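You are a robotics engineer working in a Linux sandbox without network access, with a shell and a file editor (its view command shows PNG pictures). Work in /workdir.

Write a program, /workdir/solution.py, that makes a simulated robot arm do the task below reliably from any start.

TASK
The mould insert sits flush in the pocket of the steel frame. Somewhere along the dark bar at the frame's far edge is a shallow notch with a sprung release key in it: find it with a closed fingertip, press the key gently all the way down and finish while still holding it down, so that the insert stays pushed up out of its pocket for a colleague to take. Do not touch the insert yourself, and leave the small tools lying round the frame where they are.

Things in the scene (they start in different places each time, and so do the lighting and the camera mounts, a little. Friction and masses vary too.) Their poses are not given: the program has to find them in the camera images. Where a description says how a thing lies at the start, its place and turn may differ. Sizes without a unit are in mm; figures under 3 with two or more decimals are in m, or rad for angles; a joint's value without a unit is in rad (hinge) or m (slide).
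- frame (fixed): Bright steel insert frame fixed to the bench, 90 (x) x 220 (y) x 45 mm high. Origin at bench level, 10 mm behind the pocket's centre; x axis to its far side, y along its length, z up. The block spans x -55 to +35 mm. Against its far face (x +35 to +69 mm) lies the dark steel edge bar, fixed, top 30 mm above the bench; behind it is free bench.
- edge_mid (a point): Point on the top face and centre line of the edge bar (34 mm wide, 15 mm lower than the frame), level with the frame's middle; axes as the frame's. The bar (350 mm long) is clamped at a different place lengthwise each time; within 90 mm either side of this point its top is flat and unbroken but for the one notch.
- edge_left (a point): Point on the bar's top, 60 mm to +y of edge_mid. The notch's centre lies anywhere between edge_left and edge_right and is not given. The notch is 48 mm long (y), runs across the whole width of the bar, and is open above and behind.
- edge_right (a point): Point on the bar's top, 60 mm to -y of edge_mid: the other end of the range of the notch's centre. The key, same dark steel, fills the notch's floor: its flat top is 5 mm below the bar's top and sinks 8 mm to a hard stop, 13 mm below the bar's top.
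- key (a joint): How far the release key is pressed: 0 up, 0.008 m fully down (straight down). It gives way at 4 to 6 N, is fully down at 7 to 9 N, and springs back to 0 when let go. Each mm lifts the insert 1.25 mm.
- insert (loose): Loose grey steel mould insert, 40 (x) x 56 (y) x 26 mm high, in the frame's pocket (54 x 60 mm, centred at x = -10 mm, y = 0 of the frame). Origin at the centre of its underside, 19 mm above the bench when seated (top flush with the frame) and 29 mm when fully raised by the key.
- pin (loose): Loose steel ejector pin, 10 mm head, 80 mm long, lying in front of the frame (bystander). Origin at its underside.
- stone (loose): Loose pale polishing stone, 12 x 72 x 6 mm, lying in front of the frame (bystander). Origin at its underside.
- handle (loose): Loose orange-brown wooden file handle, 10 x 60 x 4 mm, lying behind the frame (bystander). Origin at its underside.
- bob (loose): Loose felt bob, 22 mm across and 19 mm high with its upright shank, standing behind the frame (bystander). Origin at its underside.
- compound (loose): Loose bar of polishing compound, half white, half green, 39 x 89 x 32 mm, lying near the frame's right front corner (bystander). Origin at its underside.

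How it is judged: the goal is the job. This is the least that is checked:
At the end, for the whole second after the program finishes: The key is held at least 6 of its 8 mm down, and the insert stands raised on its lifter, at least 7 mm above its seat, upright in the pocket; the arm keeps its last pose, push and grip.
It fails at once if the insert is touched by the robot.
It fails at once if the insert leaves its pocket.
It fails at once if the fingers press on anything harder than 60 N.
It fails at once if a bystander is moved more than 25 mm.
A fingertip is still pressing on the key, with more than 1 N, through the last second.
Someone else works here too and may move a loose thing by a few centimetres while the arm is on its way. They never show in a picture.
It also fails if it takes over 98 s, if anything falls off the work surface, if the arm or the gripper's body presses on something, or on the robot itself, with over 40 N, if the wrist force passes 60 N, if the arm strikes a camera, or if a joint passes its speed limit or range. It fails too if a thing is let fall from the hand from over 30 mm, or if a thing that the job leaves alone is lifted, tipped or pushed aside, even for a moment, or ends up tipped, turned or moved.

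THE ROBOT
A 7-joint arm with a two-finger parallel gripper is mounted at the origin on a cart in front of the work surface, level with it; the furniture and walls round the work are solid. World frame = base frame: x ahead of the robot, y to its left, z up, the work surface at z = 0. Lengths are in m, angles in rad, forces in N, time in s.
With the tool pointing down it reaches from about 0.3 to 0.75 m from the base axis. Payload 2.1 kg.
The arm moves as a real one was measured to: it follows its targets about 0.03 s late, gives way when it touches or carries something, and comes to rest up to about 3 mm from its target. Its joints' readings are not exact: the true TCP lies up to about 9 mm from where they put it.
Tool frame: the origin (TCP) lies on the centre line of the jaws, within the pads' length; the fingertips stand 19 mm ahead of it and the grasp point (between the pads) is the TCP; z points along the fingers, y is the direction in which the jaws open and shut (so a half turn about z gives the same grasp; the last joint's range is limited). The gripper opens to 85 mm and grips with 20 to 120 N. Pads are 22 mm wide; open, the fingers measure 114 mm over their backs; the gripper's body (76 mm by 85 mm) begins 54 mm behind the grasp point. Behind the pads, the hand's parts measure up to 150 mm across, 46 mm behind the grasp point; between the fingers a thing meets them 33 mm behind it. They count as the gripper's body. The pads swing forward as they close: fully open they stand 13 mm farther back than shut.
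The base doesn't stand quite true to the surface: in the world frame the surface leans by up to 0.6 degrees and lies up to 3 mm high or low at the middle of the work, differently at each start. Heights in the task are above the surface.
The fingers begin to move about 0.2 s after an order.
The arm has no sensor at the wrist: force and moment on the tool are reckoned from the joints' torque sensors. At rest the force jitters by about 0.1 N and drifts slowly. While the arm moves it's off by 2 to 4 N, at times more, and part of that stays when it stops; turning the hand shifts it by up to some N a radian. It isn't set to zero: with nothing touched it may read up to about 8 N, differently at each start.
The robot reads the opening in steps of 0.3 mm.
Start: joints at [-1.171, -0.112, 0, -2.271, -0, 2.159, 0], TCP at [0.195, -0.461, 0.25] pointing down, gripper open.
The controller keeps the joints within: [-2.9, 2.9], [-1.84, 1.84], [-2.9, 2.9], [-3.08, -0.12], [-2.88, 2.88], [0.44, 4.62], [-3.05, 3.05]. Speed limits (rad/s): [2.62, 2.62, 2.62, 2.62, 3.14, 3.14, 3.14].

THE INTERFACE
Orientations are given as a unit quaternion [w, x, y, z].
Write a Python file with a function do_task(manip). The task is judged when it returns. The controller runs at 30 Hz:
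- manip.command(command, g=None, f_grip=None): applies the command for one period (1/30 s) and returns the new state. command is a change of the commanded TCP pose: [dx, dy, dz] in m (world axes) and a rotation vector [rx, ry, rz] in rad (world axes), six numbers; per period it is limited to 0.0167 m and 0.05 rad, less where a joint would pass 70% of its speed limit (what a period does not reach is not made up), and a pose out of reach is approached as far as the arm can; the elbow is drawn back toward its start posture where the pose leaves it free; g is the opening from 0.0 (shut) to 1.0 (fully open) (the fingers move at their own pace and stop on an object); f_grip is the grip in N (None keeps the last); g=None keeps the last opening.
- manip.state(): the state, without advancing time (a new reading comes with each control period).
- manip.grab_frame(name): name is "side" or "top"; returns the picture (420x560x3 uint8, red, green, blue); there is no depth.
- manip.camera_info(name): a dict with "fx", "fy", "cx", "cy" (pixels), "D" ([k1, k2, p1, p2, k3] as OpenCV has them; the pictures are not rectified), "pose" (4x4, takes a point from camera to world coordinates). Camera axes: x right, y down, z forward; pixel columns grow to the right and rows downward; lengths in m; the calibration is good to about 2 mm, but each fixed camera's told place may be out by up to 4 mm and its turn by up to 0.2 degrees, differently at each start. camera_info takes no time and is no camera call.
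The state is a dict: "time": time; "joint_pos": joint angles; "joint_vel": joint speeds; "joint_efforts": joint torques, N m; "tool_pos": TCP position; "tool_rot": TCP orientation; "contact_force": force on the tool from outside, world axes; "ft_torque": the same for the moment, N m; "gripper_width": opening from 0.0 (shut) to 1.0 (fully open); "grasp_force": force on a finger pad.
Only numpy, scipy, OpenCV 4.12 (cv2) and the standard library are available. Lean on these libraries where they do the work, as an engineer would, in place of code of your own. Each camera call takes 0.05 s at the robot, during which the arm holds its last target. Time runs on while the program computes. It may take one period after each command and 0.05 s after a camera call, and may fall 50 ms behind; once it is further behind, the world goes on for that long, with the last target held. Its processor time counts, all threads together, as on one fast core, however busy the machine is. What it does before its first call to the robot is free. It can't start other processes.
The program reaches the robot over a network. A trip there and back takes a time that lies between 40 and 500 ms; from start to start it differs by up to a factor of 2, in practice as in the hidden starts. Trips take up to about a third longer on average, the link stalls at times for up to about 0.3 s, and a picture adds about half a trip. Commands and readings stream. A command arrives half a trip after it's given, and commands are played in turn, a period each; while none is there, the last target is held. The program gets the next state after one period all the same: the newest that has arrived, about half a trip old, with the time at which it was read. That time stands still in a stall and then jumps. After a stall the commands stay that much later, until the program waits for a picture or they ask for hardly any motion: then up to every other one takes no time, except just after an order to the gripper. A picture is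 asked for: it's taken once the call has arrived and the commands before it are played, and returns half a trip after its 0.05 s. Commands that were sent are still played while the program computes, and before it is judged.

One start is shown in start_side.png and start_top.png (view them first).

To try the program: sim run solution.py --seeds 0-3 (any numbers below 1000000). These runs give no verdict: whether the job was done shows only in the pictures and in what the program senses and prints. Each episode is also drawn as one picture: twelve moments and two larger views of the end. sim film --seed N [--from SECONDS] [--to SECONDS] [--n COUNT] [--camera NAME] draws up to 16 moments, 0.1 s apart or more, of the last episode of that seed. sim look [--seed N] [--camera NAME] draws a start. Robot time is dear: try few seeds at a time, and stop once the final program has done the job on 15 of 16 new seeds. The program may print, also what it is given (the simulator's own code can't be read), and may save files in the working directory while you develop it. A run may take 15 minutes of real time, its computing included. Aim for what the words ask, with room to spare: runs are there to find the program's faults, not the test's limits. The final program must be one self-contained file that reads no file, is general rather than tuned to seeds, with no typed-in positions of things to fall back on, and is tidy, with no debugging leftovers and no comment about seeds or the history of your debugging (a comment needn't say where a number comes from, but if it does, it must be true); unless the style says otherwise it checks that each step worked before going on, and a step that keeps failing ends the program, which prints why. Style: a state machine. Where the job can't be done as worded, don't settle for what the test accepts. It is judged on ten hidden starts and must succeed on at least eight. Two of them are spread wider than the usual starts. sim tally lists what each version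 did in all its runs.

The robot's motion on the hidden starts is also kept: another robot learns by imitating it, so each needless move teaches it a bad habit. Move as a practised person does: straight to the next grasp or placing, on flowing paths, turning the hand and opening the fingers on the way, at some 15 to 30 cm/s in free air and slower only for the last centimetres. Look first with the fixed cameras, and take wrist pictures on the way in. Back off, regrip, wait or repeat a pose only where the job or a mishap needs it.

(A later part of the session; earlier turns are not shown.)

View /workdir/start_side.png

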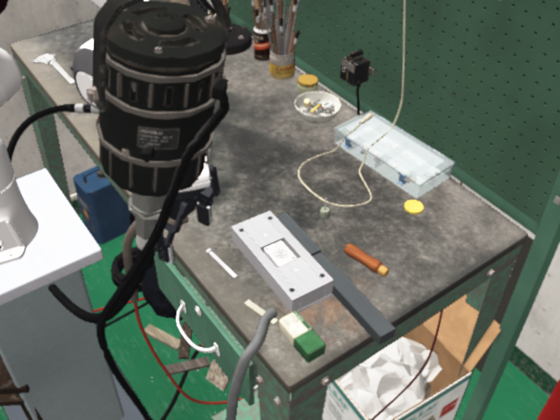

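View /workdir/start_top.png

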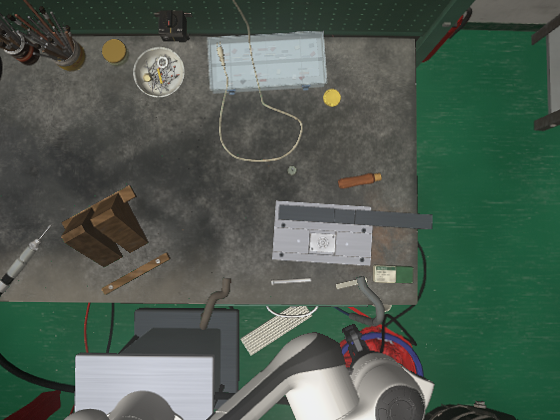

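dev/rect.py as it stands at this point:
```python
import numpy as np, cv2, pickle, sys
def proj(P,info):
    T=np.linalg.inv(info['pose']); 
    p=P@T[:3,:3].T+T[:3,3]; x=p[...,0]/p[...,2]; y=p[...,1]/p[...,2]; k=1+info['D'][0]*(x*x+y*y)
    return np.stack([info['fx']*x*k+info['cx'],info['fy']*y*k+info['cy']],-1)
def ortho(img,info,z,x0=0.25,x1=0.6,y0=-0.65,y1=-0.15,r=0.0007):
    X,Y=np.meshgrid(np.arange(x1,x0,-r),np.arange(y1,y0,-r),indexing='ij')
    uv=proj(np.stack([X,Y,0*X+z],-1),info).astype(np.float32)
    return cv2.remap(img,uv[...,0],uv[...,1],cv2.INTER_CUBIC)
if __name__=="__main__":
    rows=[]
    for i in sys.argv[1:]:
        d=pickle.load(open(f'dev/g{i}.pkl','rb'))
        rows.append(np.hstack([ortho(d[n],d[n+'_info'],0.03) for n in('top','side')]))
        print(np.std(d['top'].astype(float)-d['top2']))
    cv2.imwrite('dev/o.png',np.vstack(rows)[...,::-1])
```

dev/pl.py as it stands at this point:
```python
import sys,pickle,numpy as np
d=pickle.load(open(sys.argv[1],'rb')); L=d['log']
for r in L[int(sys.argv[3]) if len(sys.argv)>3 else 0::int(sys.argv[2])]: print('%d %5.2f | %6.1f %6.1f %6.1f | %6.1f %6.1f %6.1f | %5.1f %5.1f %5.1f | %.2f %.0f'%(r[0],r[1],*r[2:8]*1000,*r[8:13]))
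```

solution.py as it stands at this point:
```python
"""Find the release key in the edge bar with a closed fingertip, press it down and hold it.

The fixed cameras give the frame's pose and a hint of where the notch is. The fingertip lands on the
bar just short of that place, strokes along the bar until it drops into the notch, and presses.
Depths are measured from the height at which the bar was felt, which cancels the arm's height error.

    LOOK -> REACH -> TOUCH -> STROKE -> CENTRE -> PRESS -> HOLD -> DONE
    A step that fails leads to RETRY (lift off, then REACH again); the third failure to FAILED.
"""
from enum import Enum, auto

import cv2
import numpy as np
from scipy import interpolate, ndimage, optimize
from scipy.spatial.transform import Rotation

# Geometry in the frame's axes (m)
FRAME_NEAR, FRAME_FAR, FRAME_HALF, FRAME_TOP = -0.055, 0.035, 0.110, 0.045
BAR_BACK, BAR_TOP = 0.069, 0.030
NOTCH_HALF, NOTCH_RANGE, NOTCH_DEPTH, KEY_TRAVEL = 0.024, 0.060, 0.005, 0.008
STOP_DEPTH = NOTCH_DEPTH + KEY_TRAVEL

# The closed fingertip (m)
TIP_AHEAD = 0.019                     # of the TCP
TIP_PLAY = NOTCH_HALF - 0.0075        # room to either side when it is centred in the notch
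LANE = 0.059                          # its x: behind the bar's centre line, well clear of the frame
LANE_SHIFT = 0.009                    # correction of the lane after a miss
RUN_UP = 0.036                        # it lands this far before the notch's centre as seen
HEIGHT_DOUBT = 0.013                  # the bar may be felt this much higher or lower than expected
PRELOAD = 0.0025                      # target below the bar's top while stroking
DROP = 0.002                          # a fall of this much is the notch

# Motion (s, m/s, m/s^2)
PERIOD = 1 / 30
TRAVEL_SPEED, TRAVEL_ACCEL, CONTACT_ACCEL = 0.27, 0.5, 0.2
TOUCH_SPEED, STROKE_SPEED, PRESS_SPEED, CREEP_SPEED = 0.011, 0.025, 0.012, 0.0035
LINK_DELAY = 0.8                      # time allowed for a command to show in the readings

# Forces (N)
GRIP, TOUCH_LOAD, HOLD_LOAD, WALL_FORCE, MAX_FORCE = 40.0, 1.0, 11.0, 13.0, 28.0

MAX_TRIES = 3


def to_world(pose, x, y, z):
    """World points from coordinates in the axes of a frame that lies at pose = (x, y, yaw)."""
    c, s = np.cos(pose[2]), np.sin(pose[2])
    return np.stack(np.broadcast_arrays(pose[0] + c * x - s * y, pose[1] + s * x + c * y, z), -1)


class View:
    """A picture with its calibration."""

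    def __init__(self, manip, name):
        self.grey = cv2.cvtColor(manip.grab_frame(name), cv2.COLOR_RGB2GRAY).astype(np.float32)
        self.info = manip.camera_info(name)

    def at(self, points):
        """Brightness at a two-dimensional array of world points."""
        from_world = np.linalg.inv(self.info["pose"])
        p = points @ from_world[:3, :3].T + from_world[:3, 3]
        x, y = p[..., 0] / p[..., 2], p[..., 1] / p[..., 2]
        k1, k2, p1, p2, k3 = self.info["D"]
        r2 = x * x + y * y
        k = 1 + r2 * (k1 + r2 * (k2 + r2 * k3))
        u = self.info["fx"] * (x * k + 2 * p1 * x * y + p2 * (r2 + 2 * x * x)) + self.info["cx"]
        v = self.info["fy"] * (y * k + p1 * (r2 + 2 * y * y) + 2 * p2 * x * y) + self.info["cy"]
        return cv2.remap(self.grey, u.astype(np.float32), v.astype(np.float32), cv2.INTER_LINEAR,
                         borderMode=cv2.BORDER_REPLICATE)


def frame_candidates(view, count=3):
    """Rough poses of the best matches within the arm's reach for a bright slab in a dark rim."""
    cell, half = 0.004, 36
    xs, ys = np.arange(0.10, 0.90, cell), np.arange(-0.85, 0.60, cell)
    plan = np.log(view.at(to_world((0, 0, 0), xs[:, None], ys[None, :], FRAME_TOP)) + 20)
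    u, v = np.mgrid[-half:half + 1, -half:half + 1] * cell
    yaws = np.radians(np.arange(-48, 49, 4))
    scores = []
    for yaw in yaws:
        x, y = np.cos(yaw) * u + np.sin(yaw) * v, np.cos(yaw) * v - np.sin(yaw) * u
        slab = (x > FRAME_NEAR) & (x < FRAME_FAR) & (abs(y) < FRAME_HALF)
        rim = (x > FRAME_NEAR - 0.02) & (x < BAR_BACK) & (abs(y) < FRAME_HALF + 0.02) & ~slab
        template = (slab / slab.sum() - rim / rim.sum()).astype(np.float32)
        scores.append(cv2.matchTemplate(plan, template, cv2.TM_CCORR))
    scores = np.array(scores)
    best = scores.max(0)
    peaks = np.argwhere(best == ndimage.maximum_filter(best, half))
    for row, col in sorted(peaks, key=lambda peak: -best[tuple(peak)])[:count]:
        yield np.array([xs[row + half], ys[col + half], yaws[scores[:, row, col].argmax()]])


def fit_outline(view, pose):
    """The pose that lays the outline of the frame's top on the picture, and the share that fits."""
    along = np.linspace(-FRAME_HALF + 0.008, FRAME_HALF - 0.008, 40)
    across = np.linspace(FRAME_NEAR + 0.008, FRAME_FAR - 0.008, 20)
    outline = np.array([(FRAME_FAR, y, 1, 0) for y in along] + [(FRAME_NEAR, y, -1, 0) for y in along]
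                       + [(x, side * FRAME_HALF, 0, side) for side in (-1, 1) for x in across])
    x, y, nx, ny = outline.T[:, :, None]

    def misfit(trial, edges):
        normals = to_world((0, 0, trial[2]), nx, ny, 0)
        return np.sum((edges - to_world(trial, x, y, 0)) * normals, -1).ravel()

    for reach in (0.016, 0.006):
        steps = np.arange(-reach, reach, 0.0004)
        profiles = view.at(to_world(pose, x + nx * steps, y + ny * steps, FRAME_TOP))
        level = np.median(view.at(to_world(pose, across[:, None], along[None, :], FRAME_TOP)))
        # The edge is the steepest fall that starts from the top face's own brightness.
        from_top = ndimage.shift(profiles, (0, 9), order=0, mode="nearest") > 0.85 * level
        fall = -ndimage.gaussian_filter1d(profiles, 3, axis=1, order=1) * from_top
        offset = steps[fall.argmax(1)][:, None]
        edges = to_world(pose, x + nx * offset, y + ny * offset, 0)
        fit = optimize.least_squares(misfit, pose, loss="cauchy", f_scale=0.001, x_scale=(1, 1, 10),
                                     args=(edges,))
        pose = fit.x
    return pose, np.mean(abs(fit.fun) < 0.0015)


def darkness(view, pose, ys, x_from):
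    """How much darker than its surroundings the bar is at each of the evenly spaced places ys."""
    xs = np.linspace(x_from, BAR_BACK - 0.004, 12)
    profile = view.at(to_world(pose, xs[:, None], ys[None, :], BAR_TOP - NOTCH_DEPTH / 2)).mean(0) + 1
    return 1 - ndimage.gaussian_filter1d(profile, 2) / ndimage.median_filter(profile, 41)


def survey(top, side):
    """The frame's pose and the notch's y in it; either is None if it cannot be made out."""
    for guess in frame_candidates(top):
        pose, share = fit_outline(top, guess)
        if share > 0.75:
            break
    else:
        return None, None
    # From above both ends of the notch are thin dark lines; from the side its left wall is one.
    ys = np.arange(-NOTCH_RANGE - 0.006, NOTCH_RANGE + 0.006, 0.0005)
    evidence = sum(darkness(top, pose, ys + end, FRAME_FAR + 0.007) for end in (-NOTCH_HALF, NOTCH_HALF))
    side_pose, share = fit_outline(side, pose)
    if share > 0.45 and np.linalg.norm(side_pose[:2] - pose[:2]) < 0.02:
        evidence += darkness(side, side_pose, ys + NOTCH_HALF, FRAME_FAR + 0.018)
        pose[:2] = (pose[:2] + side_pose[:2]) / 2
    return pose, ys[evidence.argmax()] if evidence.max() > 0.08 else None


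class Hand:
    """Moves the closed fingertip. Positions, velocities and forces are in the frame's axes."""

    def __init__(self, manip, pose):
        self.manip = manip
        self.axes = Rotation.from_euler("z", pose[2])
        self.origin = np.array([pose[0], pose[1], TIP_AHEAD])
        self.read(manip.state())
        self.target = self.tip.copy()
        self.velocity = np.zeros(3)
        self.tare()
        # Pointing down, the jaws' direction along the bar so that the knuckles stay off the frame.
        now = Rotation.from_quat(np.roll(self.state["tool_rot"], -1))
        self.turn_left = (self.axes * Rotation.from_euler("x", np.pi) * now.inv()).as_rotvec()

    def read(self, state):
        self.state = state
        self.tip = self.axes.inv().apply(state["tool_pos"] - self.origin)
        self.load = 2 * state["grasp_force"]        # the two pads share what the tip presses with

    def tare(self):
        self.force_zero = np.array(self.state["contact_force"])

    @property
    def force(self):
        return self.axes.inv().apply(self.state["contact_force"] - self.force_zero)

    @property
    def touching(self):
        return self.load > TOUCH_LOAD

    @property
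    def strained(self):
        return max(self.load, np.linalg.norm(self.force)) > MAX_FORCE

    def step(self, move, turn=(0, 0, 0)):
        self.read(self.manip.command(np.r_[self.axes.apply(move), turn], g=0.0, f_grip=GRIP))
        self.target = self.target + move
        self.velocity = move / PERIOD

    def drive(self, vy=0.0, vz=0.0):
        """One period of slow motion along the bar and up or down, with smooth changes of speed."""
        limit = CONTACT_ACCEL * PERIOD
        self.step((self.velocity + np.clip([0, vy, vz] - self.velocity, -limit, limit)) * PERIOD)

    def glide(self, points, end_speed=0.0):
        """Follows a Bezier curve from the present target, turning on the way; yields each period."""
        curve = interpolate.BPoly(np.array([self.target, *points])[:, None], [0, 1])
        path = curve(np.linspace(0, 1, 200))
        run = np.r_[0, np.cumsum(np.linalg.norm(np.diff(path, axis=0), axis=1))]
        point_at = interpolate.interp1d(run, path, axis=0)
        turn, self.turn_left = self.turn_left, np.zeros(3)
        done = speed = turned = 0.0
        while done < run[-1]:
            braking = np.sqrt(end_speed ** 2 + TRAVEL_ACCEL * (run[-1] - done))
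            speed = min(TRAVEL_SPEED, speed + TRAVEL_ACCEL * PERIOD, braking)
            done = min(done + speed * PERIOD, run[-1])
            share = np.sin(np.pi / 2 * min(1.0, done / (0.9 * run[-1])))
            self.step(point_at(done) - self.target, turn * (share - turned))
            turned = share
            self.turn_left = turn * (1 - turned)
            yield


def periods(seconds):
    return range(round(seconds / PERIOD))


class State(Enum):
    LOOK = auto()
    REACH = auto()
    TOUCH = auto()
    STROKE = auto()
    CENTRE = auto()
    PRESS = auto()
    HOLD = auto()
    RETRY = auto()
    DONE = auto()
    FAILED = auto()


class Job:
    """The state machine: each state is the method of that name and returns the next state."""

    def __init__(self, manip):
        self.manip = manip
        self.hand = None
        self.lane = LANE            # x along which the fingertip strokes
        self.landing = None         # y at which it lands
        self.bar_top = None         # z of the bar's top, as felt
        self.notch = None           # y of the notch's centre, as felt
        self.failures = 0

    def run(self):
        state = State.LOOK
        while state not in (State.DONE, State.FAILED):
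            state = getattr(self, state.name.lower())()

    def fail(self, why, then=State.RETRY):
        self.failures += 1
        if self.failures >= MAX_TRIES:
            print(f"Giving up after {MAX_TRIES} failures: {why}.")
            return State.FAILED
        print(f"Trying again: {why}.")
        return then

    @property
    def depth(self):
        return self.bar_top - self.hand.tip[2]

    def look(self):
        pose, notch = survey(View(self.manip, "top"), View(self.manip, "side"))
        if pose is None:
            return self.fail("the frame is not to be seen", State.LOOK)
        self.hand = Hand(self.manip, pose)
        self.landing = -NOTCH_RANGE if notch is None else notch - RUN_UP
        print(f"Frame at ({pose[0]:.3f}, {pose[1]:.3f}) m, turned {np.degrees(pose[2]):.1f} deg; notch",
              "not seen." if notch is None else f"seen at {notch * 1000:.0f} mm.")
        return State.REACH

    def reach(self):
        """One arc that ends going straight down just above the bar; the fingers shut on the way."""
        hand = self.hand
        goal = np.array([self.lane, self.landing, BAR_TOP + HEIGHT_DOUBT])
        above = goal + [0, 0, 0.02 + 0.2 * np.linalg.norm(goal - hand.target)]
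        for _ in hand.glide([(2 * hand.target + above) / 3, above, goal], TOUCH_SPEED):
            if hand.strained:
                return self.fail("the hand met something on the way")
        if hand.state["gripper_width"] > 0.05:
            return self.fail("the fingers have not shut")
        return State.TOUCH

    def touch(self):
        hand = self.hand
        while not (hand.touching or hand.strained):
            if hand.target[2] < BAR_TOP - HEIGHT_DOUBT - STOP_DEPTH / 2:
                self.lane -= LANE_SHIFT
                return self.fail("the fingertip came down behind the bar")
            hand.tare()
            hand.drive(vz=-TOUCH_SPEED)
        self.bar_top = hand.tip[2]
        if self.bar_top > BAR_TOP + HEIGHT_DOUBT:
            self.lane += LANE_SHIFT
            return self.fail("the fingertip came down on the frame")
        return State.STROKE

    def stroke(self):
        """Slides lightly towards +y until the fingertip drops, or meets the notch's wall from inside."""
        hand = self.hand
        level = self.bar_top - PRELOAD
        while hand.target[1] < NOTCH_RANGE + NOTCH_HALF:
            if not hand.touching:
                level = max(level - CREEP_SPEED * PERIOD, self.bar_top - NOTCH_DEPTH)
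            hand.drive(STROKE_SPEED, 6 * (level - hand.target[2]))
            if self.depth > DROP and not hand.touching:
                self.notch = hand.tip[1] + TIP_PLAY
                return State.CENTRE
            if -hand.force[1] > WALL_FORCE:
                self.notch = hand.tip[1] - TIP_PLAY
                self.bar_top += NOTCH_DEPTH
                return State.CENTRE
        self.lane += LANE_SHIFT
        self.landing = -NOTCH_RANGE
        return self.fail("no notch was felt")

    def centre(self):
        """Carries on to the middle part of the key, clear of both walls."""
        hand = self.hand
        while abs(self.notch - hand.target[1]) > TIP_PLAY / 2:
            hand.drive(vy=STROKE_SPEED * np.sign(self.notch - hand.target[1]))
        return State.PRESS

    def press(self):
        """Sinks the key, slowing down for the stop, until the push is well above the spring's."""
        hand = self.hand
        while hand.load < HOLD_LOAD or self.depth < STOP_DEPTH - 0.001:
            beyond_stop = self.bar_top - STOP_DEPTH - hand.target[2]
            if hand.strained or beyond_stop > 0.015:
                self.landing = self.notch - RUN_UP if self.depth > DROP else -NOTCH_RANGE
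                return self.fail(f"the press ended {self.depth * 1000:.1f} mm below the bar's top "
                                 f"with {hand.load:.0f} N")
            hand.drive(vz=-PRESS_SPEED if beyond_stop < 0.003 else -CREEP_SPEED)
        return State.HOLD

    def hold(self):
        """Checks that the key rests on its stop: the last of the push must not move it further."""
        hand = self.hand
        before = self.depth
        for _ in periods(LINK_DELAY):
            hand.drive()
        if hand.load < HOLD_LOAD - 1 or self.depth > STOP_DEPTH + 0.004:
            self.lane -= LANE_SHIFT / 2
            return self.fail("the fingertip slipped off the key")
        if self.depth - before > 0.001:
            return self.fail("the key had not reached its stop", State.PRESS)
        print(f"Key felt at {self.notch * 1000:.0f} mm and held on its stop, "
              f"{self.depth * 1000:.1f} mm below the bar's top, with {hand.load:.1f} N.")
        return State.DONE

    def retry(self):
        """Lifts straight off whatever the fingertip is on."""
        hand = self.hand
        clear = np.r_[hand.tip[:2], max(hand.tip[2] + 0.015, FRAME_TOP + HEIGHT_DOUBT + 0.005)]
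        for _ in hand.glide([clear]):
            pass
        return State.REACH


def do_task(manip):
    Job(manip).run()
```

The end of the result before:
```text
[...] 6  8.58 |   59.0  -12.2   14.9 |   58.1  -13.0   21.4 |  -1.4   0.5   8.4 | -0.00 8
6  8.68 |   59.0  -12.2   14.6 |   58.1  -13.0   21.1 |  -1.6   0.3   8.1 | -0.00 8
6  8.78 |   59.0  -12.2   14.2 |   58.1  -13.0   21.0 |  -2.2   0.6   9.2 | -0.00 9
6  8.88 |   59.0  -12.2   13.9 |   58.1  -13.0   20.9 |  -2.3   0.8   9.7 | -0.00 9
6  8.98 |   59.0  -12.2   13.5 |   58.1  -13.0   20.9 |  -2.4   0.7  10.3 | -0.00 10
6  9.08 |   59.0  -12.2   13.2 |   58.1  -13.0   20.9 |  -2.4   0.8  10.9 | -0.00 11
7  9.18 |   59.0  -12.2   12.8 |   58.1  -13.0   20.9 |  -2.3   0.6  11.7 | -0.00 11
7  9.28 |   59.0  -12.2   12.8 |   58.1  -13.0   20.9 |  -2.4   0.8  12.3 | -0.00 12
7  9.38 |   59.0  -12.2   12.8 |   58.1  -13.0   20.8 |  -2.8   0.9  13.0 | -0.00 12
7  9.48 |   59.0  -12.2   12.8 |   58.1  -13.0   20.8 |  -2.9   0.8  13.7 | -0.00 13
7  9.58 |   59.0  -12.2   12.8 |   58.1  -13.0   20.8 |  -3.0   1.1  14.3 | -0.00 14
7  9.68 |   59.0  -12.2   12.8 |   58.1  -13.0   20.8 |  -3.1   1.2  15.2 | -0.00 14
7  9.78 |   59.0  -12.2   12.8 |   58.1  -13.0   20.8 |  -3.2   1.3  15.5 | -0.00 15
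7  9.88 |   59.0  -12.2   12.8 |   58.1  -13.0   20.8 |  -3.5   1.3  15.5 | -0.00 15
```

```bash
cd /workdir; cat > dev/end.py <<'E'
import pickle,cv2,numpy as np,sys
sys.path[:0]=['dev','.']; from rect import proj
import solution as S
class M:
    def __init__(s,d,k=None): s.d=d; s.k=k
    def grab_frame(s,n): return s.d[s.k or n]
    def camera_info(s,n): return s.d[n+'_info']
ims=[]
for i in sys.argv[1:]:
    d=pickle.load(open(f'dev/r{i}.pkl','rb'))
    T,A,B=S.View(M(d),'top'),S.View(M(d),'side'),S.View(M(d,'end'),'side')
    p,n=S.survey(T,A); ps,_=S.fit_outline(A,p)
    X,Y=np.meshgrid(np.arange(-.026,.006,.001),np.arange(-.024,.024,.001))
    a=A.at(S.to_world(ps,X,Y,.045)); hs=np.arange(0,.016,.00025)
    c=[np.corrcoef(a.ravel(),B.at(S.to_world(ps,X,Y,.045+h)).ravel())[0,1] for h in hs]
    L=d['log']; st=L[L[:,0]==4]
    print(i,'lift %.1f mm corr %.2f'%(hs[np.argmax(c)]*1000,max(c)),'stroke max -Fy %.1f'%(-st[:,9]).max(),'peak load %.1f'%L[:,12].max(),'final y cmd %.1f'%(L[-1,3]*1000-(n or 0)*1000))
    u,v=proj(S.to_world(ps,.025,(n or 0)/2,.04),d['side_info']).round().astype(int)
    im=cv2.resize(d['end'][v-40:v+30,u-40:u+40,::-1],None,fx=5,fy=5,interpolation=cv2.INTER_CUBIC); cv2.putText(im,i,(5,25),0,.8,(0,255,255),2); ims.append(im)
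while len(ims)%4: ims.append(ims[0]*0)
cv2.imwrite('dev/o.png',np.vstack([np.hstack(ims[i:i+4]) for i in range(0,len(ims),4)]))
E
sim run dev/w.py --seeds 13-17 | grep -v drawn; python3 dev/end.py 0 1 2 3 4 5 6 7
```

View /workdir/dev/o.png

```text
seed 13: ran (12.45 s)
  peaks (forces smoothed over 0.04 s; joint_speed as a share of its limit): {'wrist_N': 15.94, 'joint_speed': 0.21}
  printed:
    Frame at (0.531, -0.144) m, turned -11.1 deg; notch seen at 54 mm.
    bar felt 4.6
    Key felt at 58 mm and held on its stop, 13.4 mm below the bar's top, with 14.6 N.
    saved 4
seed 14: ran (12.35 s, 0.05 s of it while the program computed)
  peaks (forces smoothed over 0.04 s; joint_speed as a share of its limit): {'wrist_N': 16.35, 'joint_speed': 0.2}
  printed:
    Frame at (0.496, -0.207) m, turned 0.5 deg; notch seen at 7 mm.
    bar felt 4.5
    Key felt at 2 mm and held on its stop, 13.7 mm below the bar's top, with 15.3 N.
    saved 6
seed 15: ran (11.06 s)
  peaks (forces smoothed over 0.04 s; joint_speed as a share of its limit): {'wrist_N': 14.94, 'joint_speed': 0.19}
  printed:
    Frame at (0.446, -0.264) m, turned -15.1 deg; notch seen at -42 mm.
    bar felt 1.6
    Key felt at -41 mm and held on its stop, 13.4 mm below the bar's top, with 14.1 N.
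    saved 3
seed 16: ran (11.5 s, 0.05 s of it while the program computed)
  peaks (forces smoothed over 0.04 s; joint_speed as a share of its limit): {'wrist_N': 16.68, 'joint_speed': 0.22}
  printed:
    Frame at (0.410, -0.213) m, turned -9.5 deg; notch seen at -57 mm.
    bar felt 6.9
    Key felt at -56 mm and held on its stop, 13.8 mm below the bar's top, with 15.5 N.
    saved 5
seed 17: ran (11.62 s)
  peaks (forces smoothed over 0.04 s; joint_speed as a share of its limit): {'wrist_N': 15.56, 'joint_speed': 0.25}
  printed:
    Frame at (0.418, -0.344) m, turned -9.1 deg; notch seen at -13 mm.
    bar felt 4.9
    Key felt at -12 mm and held on its stop, 13.4 mm below the bar's top, with 14.7 N.
    saved 7
5 run
0 lift 11.0 mm corr 0.84 stroke max -Fy 8.5 peak load 13.6 final y cmd -7.7
1 lift 10.2 mm corr 0.88 stroke max -Fy 6.3 peak load 14.7 final y cmd -2.7
2 lift 7.8 mm corr 0.80 stroke max -Fy 8.0 peak load 14.2 final y cmd -11.0
3 lift 11.0 mm corr 0.86 stroke max -Fy 6.6 peak load 14.1 final y cmd -4.3
4 lift 10.2 mm corr 0.84 stroke max -Fy 7.8 peak load 14.5 final y cmd 0.7
5 lift 8.5 mm corr -0.11 stroke max -Fy 6.5 peak load 16.1 final y cmd -1.0
6 lift 9.5 mm corr 0.86 stroke max -Fy 8.0 peak load 15.2 final y cmd -4.3
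7 lift 9.5 mm corr 0.85 stroke max -Fy 6.8 peak load 14.7 final y cmd -0.2
```

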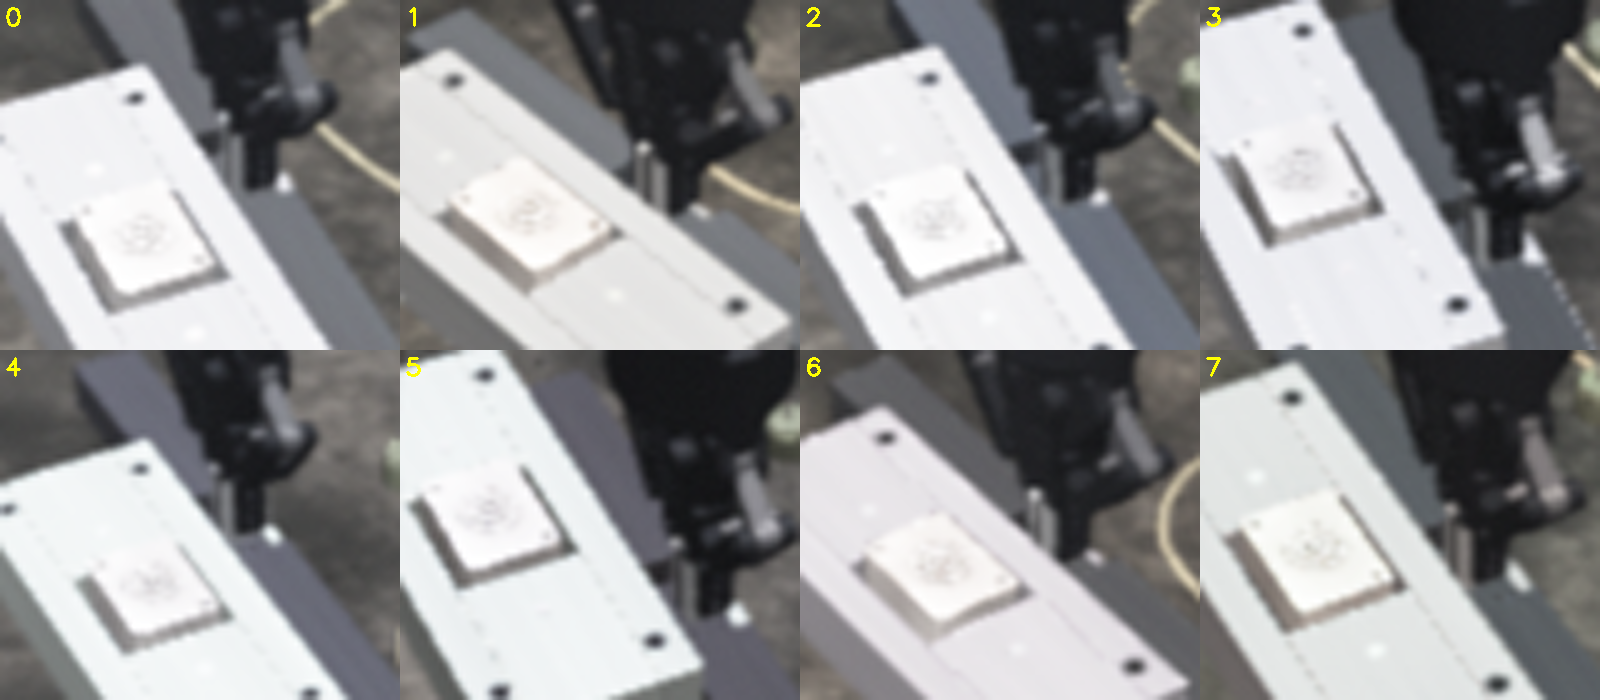

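```bash
cd /workdir; (cat solution.py; cat <<'E'
def do_task(m):
    j=Job(m); j.look(); j.reach(); j.touch(); h=j.hand
    for _ in h.glide([np.r_[h.target[:2],j.bar_top+.006]]): pass
    for _ in periods(.6): h.drive()
    h.tare()
    while not h.touching and h.force[0]<7 and h.target[0]>.025: h.step(np.array([-.010/30,0,0]))
    print('z %.1f  gap at lane %.1f (nominal 13)'%(j.bar_top*1000-30,(LANE-h.tip[0])*1000),h.load,h.force.round(1))
E
) > dev/x.py; sim run dev/x.py --seeds 0-7 | grep -E "gap|fail"
```

```text
    z 7.2  gap at lane 12.9 (nominal 13) 1.7865671702020336 [2.7 0.6 0.3]
    z 4.5  gap at lane 14.3 (nominal 13) 1.7763610684778541 [3.  0.  0.9]
    z 4.0  gap at lane 15.0 (nominal 13) 1.7509083729601116 [ 3.3  0.6 -0.7]
    z 3.3  gap at lane 14.3 (nominal 13) 1.8321992861456238 [ 1.7 -0.8 -0.7]
    z 8.2  gap at lane 11.4 (nominal 13) 1.802886023897372 [ 2.9 -0.8 -1.7]
    z 3.4  gap at lane 13.2 (nominal 13) 1.773159864678746 [ 2.5  1.  -3.1]
    z 6.9  gap at lane 16.8 (nominal 13) 1.9255584734492004 [3.  0.1 0.6]
    z 6.0  gap at lane 11.2 (nominal 13) 1.9004400738231197 [ 2.4  2.1 -0.3]
```

```bash
cd /workdir; python3 - <<'E'
s=open('solution.py').read()
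def rep(a,b):
    global s
    assert s.count(a)==1,a
    s=s.replace(a,b)
rep("LANE = 0.059 ","LANE = 0.058 ")
rep("HEIGHT_DOUBT = 0.013 ","HEIGHT_DOUBT = 0.014 ")
rep("if hand.target[2] < BAR_TOP - HEIGHT_DOUBT - STOP_DEPTH / 2:","if hand.tip[2] < BAR_TOP - HEIGHT_DOUBT or hand.target[2] < 0:")
rep("if self.bar_top > BAR_TOP + HEIGHT_DOUBT:","if self.bar_top > BAR_TOP + HEIGHT_DOUBT and self.lane <= LANE:")
rep('''        while abs(self.notch - hand.target[1]) > TIP_PLAY / 2:
            hand.drive(vy=STROKE_SPEED * np.sign(self.notch - hand.target[1]))
''','''        while not -TIP_PLAY / 5 < hand.target[1] - self.notch < TIP_PLAY / 2:
            hand.drive(vy=STROKE_SPEED * np.sign(self.notch - hand.target[1]))
''')
open('solution.py','w').write(s)
E
t(){ (cat solution.py dev/wrap.txt; echo "def MOD(j): $2") > dev/w.py; echo "== $2"; sim run dev/w.py --seeds $1 | grep -v drawn; }
t 20 "j.landing+=RUN_UP"; t 13 "j.landing=-NOTCH_RANGE"; t 21 "j.lane=0.042"; t 22 "j.lane=0.083"; python3 dev/pl.py dev/r8.pkl 4 90
```

```text
== j.landing+=RUN_UP
seed 20: ran (12.77 s)
  peaks (forces smoothed over 0.04 s; joint_speed as a share of its limit): {'wrist_N': 21.58, 'joint_speed': 0.21}
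  printed:
    Frame at (0.540, -0.194) m, turned -6.1 deg; notch seen at -51 mm.
    bar felt 0.7
    Key felt at -52 mm and held on its stop, 13.3 mm below the bar's top, with 16.8 N.
    saved 8
1 run
== j.landing=-NOTCH_RANGE
seed 13: ran (15.42 s)
  peaks (forces smoothed over 0.04 s; joint_speed as a share of its limit): {'wrist_N': 15.32, 'joint_speed': 0.2}
  printed:
    Frame at (0.531, -0.144) m, turned -11.1 deg; notch seen at 54 mm.
    bar felt 4.6
    Key felt at 54 mm and held on its stop, 13.3 mm below the bar's top, with 14.5 N.
    saved 9
1 run
== j.lane=0.042
seed 21: ran (13.12 s, 0.08 s of it while the program computed)
  peaks (forces smoothed over 0.04 s; joint_speed as a share of its limit): {'wrist_N': 20.87, 'joint_speed': 0.2}
  printed:
    Frame at (0.506, -0.305) m, turned -14.4 deg; notch seen at 57 mm.
    Trying again: the fingertip came down on the frame.
    bar felt 20.5
    bar felt 6.2
    Key felt at 56 mm and held on its stop, 13.8 mm below the bar's top, with 14.2 N.
    saved 10
1 run
== j.lane=0.083
seed 22: ran (16.34 s)
  peaks (forces smoothed over 0.04 s; joint_speed as a share of its limit): {'wrist_N': 13.98, 'joint_speed': 0.23}
  printed:
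    Frame at (0.553, -0.313) m, turned -3.7 deg; notch seen at 58 mm.
    Trying again: the fingertip came down behind the bar.
    bar felt None
    bar felt 3.7
    Key felt at 58 mm and held on its stop, 14.0 mm below the bar's top, with 13.6 N.
    saved 11
1 run
3  3.98 |   58.0  -51.5   39.6 |   56.8  -52.1   43.1 |   0.0   0.0   0.0 | 0.00 0
3  4.11 |   58.0  -51.5   38.1 |   57.0  -52.1   42.8 |   0.0   0.0   0.0 | 0.00 0
3  4.24 |   58.0  -51.5   36.7 |   56.9  -52.0   41.6 |   0.0   0.0   0.0 | 0.00 0
3  4.38 |   58.0  -51.5   35.2 |   56.9  -52.1   39.7 |   0.0   0.0   0.0 | 0.00 0
3  4.51 |   58.0  -51.5   33.7 |   56.9  -52.1   38.3 |   0.0   0.0   0.0 | 0.00 0
3  4.64 |   58.0  -51.5   32.3 |   56.9  -52.0   37.0 |   0.0   0.0   0.0 | 0.00 0
3  4.78 |   58.0  -51.5   30.8 |   56.9  -52.0   35.4 |   0.0   0.0   0.0 | 0.00 0
3  4.91 |   58.0  -51.5   29.3 |   56.8  -52.0   33.9 |   0.0   0.0   0.0 | 0.00 0
3  5.04 |   58.0  -51.5   27.9 |   56.8  -52.0   32.5 |   0.0   0.0   0.0 | 0.00 0
3  5.17 |   58.0  -51.5   26.4 |   56.8  -52.0   31.0 |   0.0   0.0   0.0 | -0.00 0
4  5.31 |   58.0  -50.2   26.3 |   56.8  -52.0   30.7 |  -2.3  -0.5   4.4 | -0.00 5
4  5.44 |   58.0  -46.8   27.4 |   56.7  -52.0   30.5 |  -1.2  -0.5   5.2 | -0.00 5
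4  5.58 |   58.0  -43.5   27.9 |   56.8  -52.0   29.5 |  -1.4   0.7   5.7 | -0.00 5
4  5.71 |   58.0  -40.2   28.1 |   56.9  -51.8   28.9 |  -1.9  -1.4   4.8 | 0.00 5
4  5.84 |   58.0  -36.8   28.2 |   57.1  -51.2   29.4 |  -2.8  -4.5   2.4 | 0.00 5
4  5.97 |   58.0  -33.5   28.2 |   58.3  -47.8   30.7 |  -0.5  -4.6   1.9 | 0.00 4
4  6.11 |   58.0  -30.2   28.2 |   58.9  -43.6   30.5 |   0.1  -4.1   1.9 | 0.00 5
4  6.24 |   58.0  -26.8   28.2 |   59.0  -40.8   30.6 |   0.8  -5.0   3.3 | 0.00 4
4  6.38 |   58.0  -23.5   28.2 |   59.1  -37.3   30.6 |  -1.4  -5.9   2.7 | 0.00 4
4  6.51 |   58.0  -20.2   28.2 |   59.1  -35.5   30.6 |   1.8  -7.8   1.1 | -0.00 8
4  6.64 |   58.0  -16.8   28.2 |   59.1  -35.2   30.5 |   1.3 -13.0   1.0 | -0.00 10
5  6.78 |   58.0  -14.8   28.2 |   59.1  -34.9   30.5 |   1.9 -14.9   0.7 | -0.00 14
5  6.91 |   58.0  -16.4   28.2 |   59.1  -34.5   30.5 |   1.4 -18.6  -0.4 | -0.00 18
5  7.04 |   58.0  -19.7   28.2 |   59.0  -34.2   30.5 |   1.0 -22.0  -0.2 | -0.00 21
5  7.17 |   58.0  -23.1   28.2 |   59.0  -34.2   30.5 |   1.3 -23.3  -0.5 | -0.00 21
5  7.31 |   58.0  -26.4   28.2 |   59.0  -34.4   30.5 |   1.6 -20.3  -0.2 | -0.00 18
5  7.44 |   58.0  -29.7   28.2 |   58.9  -34.6   30.5 |   2.4 -16.6  -0.9 | -0.00 15
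5  7.58 |   58.0  -33.1   28.2 |   58.9  -34.9   30.6 |   1.7 -12.1  -1.2 | -0.00 12
5  7.71 |   58.0  -36.4   28.2 |   59.0  -35.1   30.6 |   1.9  -8.7  -0.9 | -0.00 9
5  7.84 |   58.0  -39.7   28.2 |   59.0  -35.4   30.6 |   1.9  -4.0   0.7 | -0.00 8
5  7.97 |   58.0  -43.1   28.2 |   59.0  -35.7   30.6 |   2.1  -1.4   0.7 | -0.00 7
6  8.11 |   58.0  -45.1   27.2 |   59.0  -36.0   30.6 |   1.4   3.1   1.4 | -0.00 6
6  8.24 |   58.0  -45.1   25.6 |   58.9  -37.3   30.7 |   0.7   4.5   2.7 | -0.00 4
6  8.38 |   58.0  -45.1   24.0 |   58.6  -41.2   30.7 |   0.5   4.4   1.7 | -0.00 4
6  8.51 |   58.0  -45.1   22.4 |   58.5  -42.5   30.0 |   1.1   4.2   3.3 | -0.00 5
6  8.64 |   58.0  -45.1   20.8 |   58.6  -42.5   28.6 |   1.2   4.4   3.1 | -0.00 5
6  8.78 |   58.0  -45.1   19.4 |   58.6  -42.6   27.4 |   0.4   3.8   4.6 | -0.00 6
6  8.91 |   58.0  -45.1   18.9 |   58.6  -42.6   25.9 |   0.6   2.6   5.3 | -0.00 6
6  9.04 |   58.0  -45.1   18.5 |   58.6  -42.6   25.0 |   0.1   2.5   7.8 | -0.00 9
6  9.18 |   58.0  -45.1   18.0 |   58.6  -42.6   24.9 |   0.1   2.5   8.5 | -0.00 9
6  9.31 |   58.0  -45.1   17.5 |   58.6  -42.6   24.7 |  -0.5   3.2   9.5 | -0.00 10
6  9.44 |   58.0  -45.1   17.1 |   58.6  -42.7   24.6 |  -0.1   3.0  11.1 | -0.00 10
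6  9.57 |   58.0  -45.1   16.6 |   58.6  -42.7   24.5 |  -0.0   3.2  11.5 | -0.00 11
6  9.71 |   58.0  -45.1   16.1 |   58.6  -42.7   24.5 |  -0.0   3.4  12.0 | -0.00 11
6  9.84 |   58.0  -45.1   15.7 |   58.6  -42.8   24.3 |  -0.3   3.1  11.6 | -0.00 11
7  9.97 |   58.0  -45.1   15.2 |   58.6  -43.0   22.5 |  -0.2   4.1  12.6 | -0.00 14
7 10.11 |   58.0  -45.1   15.2 |   58.7  -43.0   22.4 |  -1.2   3.6  11.3 | -0.00 16
7 10.24 |   58.0  -45.1   15.2 |   58.7  -42.9   22.5 |  -1.2   3.7  11.4 | -0.00 16
7 10.38 |   58.0  -45.1   15.2 |   58.7  -42.9   22.4 |  -1.5   3.6  12.1 | -0.00 17
7 10.51 |   58.0  -45.1   15.2 |   58.7  -42.9   22.4 |  -1.6   3.7  12.2 | -0.00 17
7 10.64 |   58.0  -45.1   15.2 |   58.7  -42.9   22.4 |  -1.6   3.7  12.2 | -0.00 17
```

```bash
cd /workdir; sed -i 's/self.depth < STOP_DEPTH - 0.001:/self.depth < STOP_DEPTH - 0.0005:/' solution.py; sim run solution.py --seeds 1000-1007 | tee dev/a.txt | grep -v drawn
```

```text
seed 1000: ran (11.74 s)
  peaks (forces smoothed over 0.04 s; joint_speed as a share of its limit): {'wrist_N': 15.51, 'joint_speed': 0.2}
  printed:
    Frame at (0.465, -0.256) m, turned -12.2 deg; notch seen at -37 mm.
    Key felt at -37 mm and held on its stop, 13.9 mm below the bar's top, with 14.8 N.
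seed 1001: ran (11.32 s, 0.07 s of it while the program computed)
  peaks (forces smoothed over 0.04 s; joint_speed as a share of its limit): {'wrist_N': 14.57, 'joint_speed': 0.21}
  printed:
    Frame at (0.496, -0.268) m, turned -0.0 deg; notch seen at -35 mm.
    Key felt at -34 mm and held on its stop, 13.6 mm below the bar's top, with 13.8 N.
seed 1002: ran (11.73 s, 0.07 s of it while the program computed)
  peaks (forces smoothed over 0.04 s; joint_speed as a share of its limit): {'wrist_N': 15.63, 'joint_speed': 0.21}
  printed:
    Frame at (0.481, -0.309) m, turned -8.6 deg; notch seen at 6 mm.
    Key felt at 7 mm and held on its stop, 13.9 mm below the bar's top, with 14.6 N.
seed 1003: ran (10.02 s)
  peaks (forces smoothed over 0.04 s; joint_speed as a share of its limit): {'wrist_N': 15.01, 'joint_speed': 0.24}
  printed:
    Frame at (0.398, -0.261) m, turned -3.5 deg; notch seen at 27 mm.
    Key felt at 27 mm and held on its stop, 13.4 mm below the bar's top, with 13.9 N.
seed 1004: ran (11.85 s)
  peaks (forces smoothed over 0.04 s; joint_speed as a share of its limit): {'wrist_N': 15.26, 'joint_speed': 0.23}
  printed:
    Frame at (0.447, -0.419) m, turned -9.0 deg; notch seen at 41 mm.
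    Key felt at 45 mm and held on its stop, 13.5 mm below the bar's top, with 14.6 N.
seed 1005: ran (12.05 s)
  peaks (forces smoothed over 0.04 s; joint_speed as a share of its limit): {'wrist_N': 15.76, 'joint_speed': 0.21}
  printed:
    Frame at (0.545, -0.292) m, turned -3.9 deg; notch seen at 58 mm.
    Key felt at 57 mm and held on its stop, 13.4 mm below the bar's top, with 14.4 N.
seed 1006: ran (10.18 s)
  peaks (forces smoothed over 0.04 s; joint_speed as a share of its limit): {'wrist_N': 14.52, 'joint_speed': 0.21}
  printed:
    Frame at (0.492, -0.280) m, turned -11.5 deg; notch seen at -20 mm.
    Key felt at -24 mm and held on its stop, 13.4 mm below the bar's top, with 13.7 N.
seed 1007: ran (12.02 s)
  peaks (forces smoothed over 0.04 s; joint_speed as a share of its limit): {'wrist_N': 15.1, 'joint_speed': 0.21}
  printed:
    Frame at (0.532, -0.182) m, turned -12.3 deg; notch seen at 48 mm.
    Key felt at 52 mm and held on its stop, 13.6 mm below the bar's top, with 14.3 N.
8 run
```

```bash
cd /workdir; sim run solution.py --seeds 1008-1015 | tee dev/b.txt | grep -v drawn; sim tally | tail -4; python3 - <<'E'
import re,cv2,numpy as np
fs=re.findall(r'seed (\d+) drawn, picture: (\S+)',open('dev/a.txt').read()+open('dev/b.txt').read())
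ims=[]
for s,f in fs:
    im=cv2.resize(cv2.imread(f)[810:980,820:1020],None,fx=2.2,fy=2.2,interpolation=cv2.INTER_CUBIC); cv2.putText(im,s,(5,25),0,.8,(0,255,255),2); ims.append(im)
cv2.imwrite('dev/o.png',np.vstack([np.hstack(ims[i:i+4]) for i in range(0,16,4)]))
E
```

View /workdir/dev/o.png

```text
seed 1008: ran (10.68 s)
  peaks (forces smoothed over 0.04 s; joint_speed as a share of its limit): {'wrist_N': 15.64, 'joint_speed': 0.26}
  printed:
    Frame at (0.438, -0.304) m, turned 2.6 deg; notch seen at 42 mm.
    Key felt at 44 mm and held on its stop, 13.6 mm below the bar's top, with 14.7 N.
seed 1009: ran (10.72 s, 0.08 s of it while the program computed)
  peaks (forces smoothed over 0.04 s; joint_speed as a share of its limit): {'wrist_N': 15.19, 'joint_speed': 0.2}
  printed:
    Frame at (0.508, -0.189) m, turned -10.6 deg; notch seen at 13 mm.
    Key felt at 13 mm and held on its stop, 13.3 mm below the bar's top, with 14.2 N.
seed 1010: ran (11.17 s, 0.09 s of it while the program computed)
  peaks (forces smoothed over 0.04 s; joint_speed as a share of its limit): {'wrist_N': 17.43, 'joint_speed': 0.24}
  printed:
    Frame at (0.417, -0.225) m, turned 2.3 deg; notch seen at 31 mm.
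    Key felt at 27 mm and held on its stop, 13.5 mm below the bar's top, with 15.4 N.
seed 1011: ran (10.51 s)
  peaks (forces smoothed over 0.04 s; joint_speed as a share of its limit): {'wrist_N': 14.9, 'joint_speed': 0.19}
  printed:
    Frame at (0.485, -0.240) m, turned -14.6 deg; notch seen at -12 mm.
    Key felt at -16 mm and held on its stop, 13.4 mm below the bar's top, with 14.0 N.
seed 1012: ran (10.39 s)
  peaks (forces smoothed over 0.04 s; joint_speed as a share of its limit): {'wrist_N': 14.37, 'joint_speed': 0.21}
  printed:
    Frame at (0.531, -0.286) m, turned 0.2 deg; notch seen at 19 mm.
    Key felt at 13 mm and held on its stop, 13.9 mm below the bar's top, with 13.7 N.
seed 1013: ran (11.21 s, 0.05 s of it while the program computed)
  peaks (forces smoothed over 0.04 s; joint_speed as a share of its limit): {'wrist_N': 14.63, 'joint_speed': 0.24}
  printed:
    Frame at (0.448, -0.332) m, turned -7.6 deg; notch seen at -31 mm.
    Key felt at -28 mm and held on its stop, 13.4 mm below the bar's top, with 14.0 N.
seed 1014: ran (11.89 s, 0.09 s of it while the program computed)
  peaks (forces smoothed over 0.04 s; joint_speed as a share of its limit): {'wrist_N': 14.99, 'joint_speed': 0.22}
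  printed:
    Frame at (0.548, -0.246) m, turned 2.9 deg; notch seen at -32 mm.
    Key felt at -33 mm and held on its stop, 13.9 mm below the bar's top, with 14.4 N.
seed 1015: ran (11.19 s)
  peaks (forces smoothed over 0.04 s; joint_speed as a share of its limit): {'wrist_N': 14.69, 'joint_speed': 0.25}
  printed:
    Frame at (0.535, -0.342) m, turned -14.3 deg; notch seen at -42 mm.
    Key felt at -46 mm and held on its stop, 13.5 mm below the bar's top, with 14.1 N.
8 run
version 7, dev/w.py: 1 runs, on seeds 13; peak wrist force 15 N, highest fall 0 mm, largest shift of a thing to be left alone 0 mm
version 8, dev/w.py: 1 runs, on seeds 21; peak wrist force 21 N, highest fall 0 mm, largest shift of a thing to be left alone 0 mm
version 9, dev/w.py: 1 runs, on seeds 22; peak wrist force 14 N, highest fall 0 mm, largest shift of a thing to be left alone 0 mm
version 10, solution.py as it stands: 16 runs, on seeds 1000-1015; peak wrist force 17 N, highest fall 0 mm, largest shift of a thing to be left alone 0 mm
```

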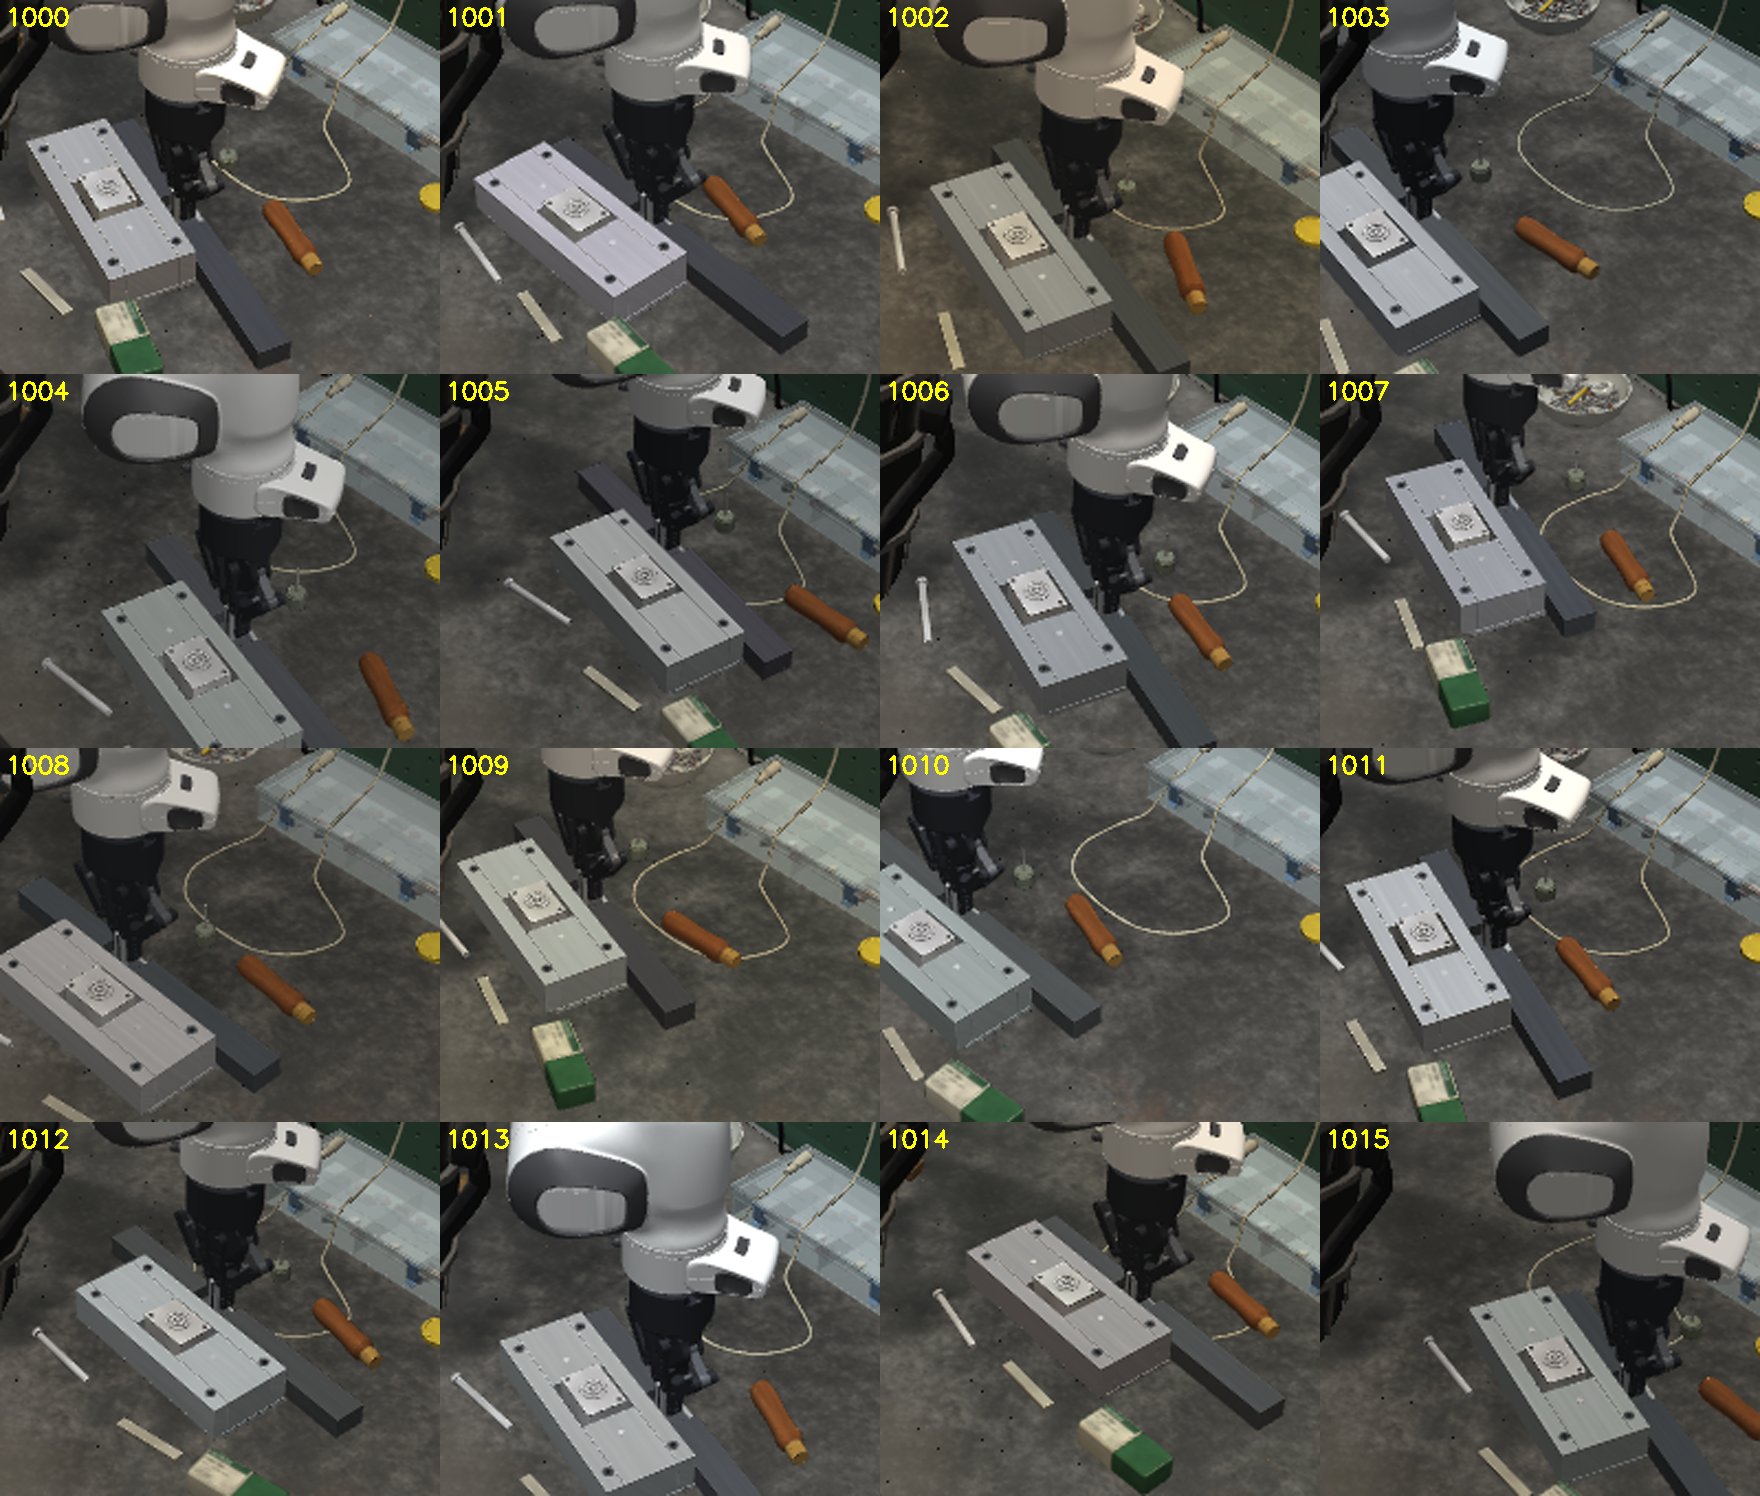

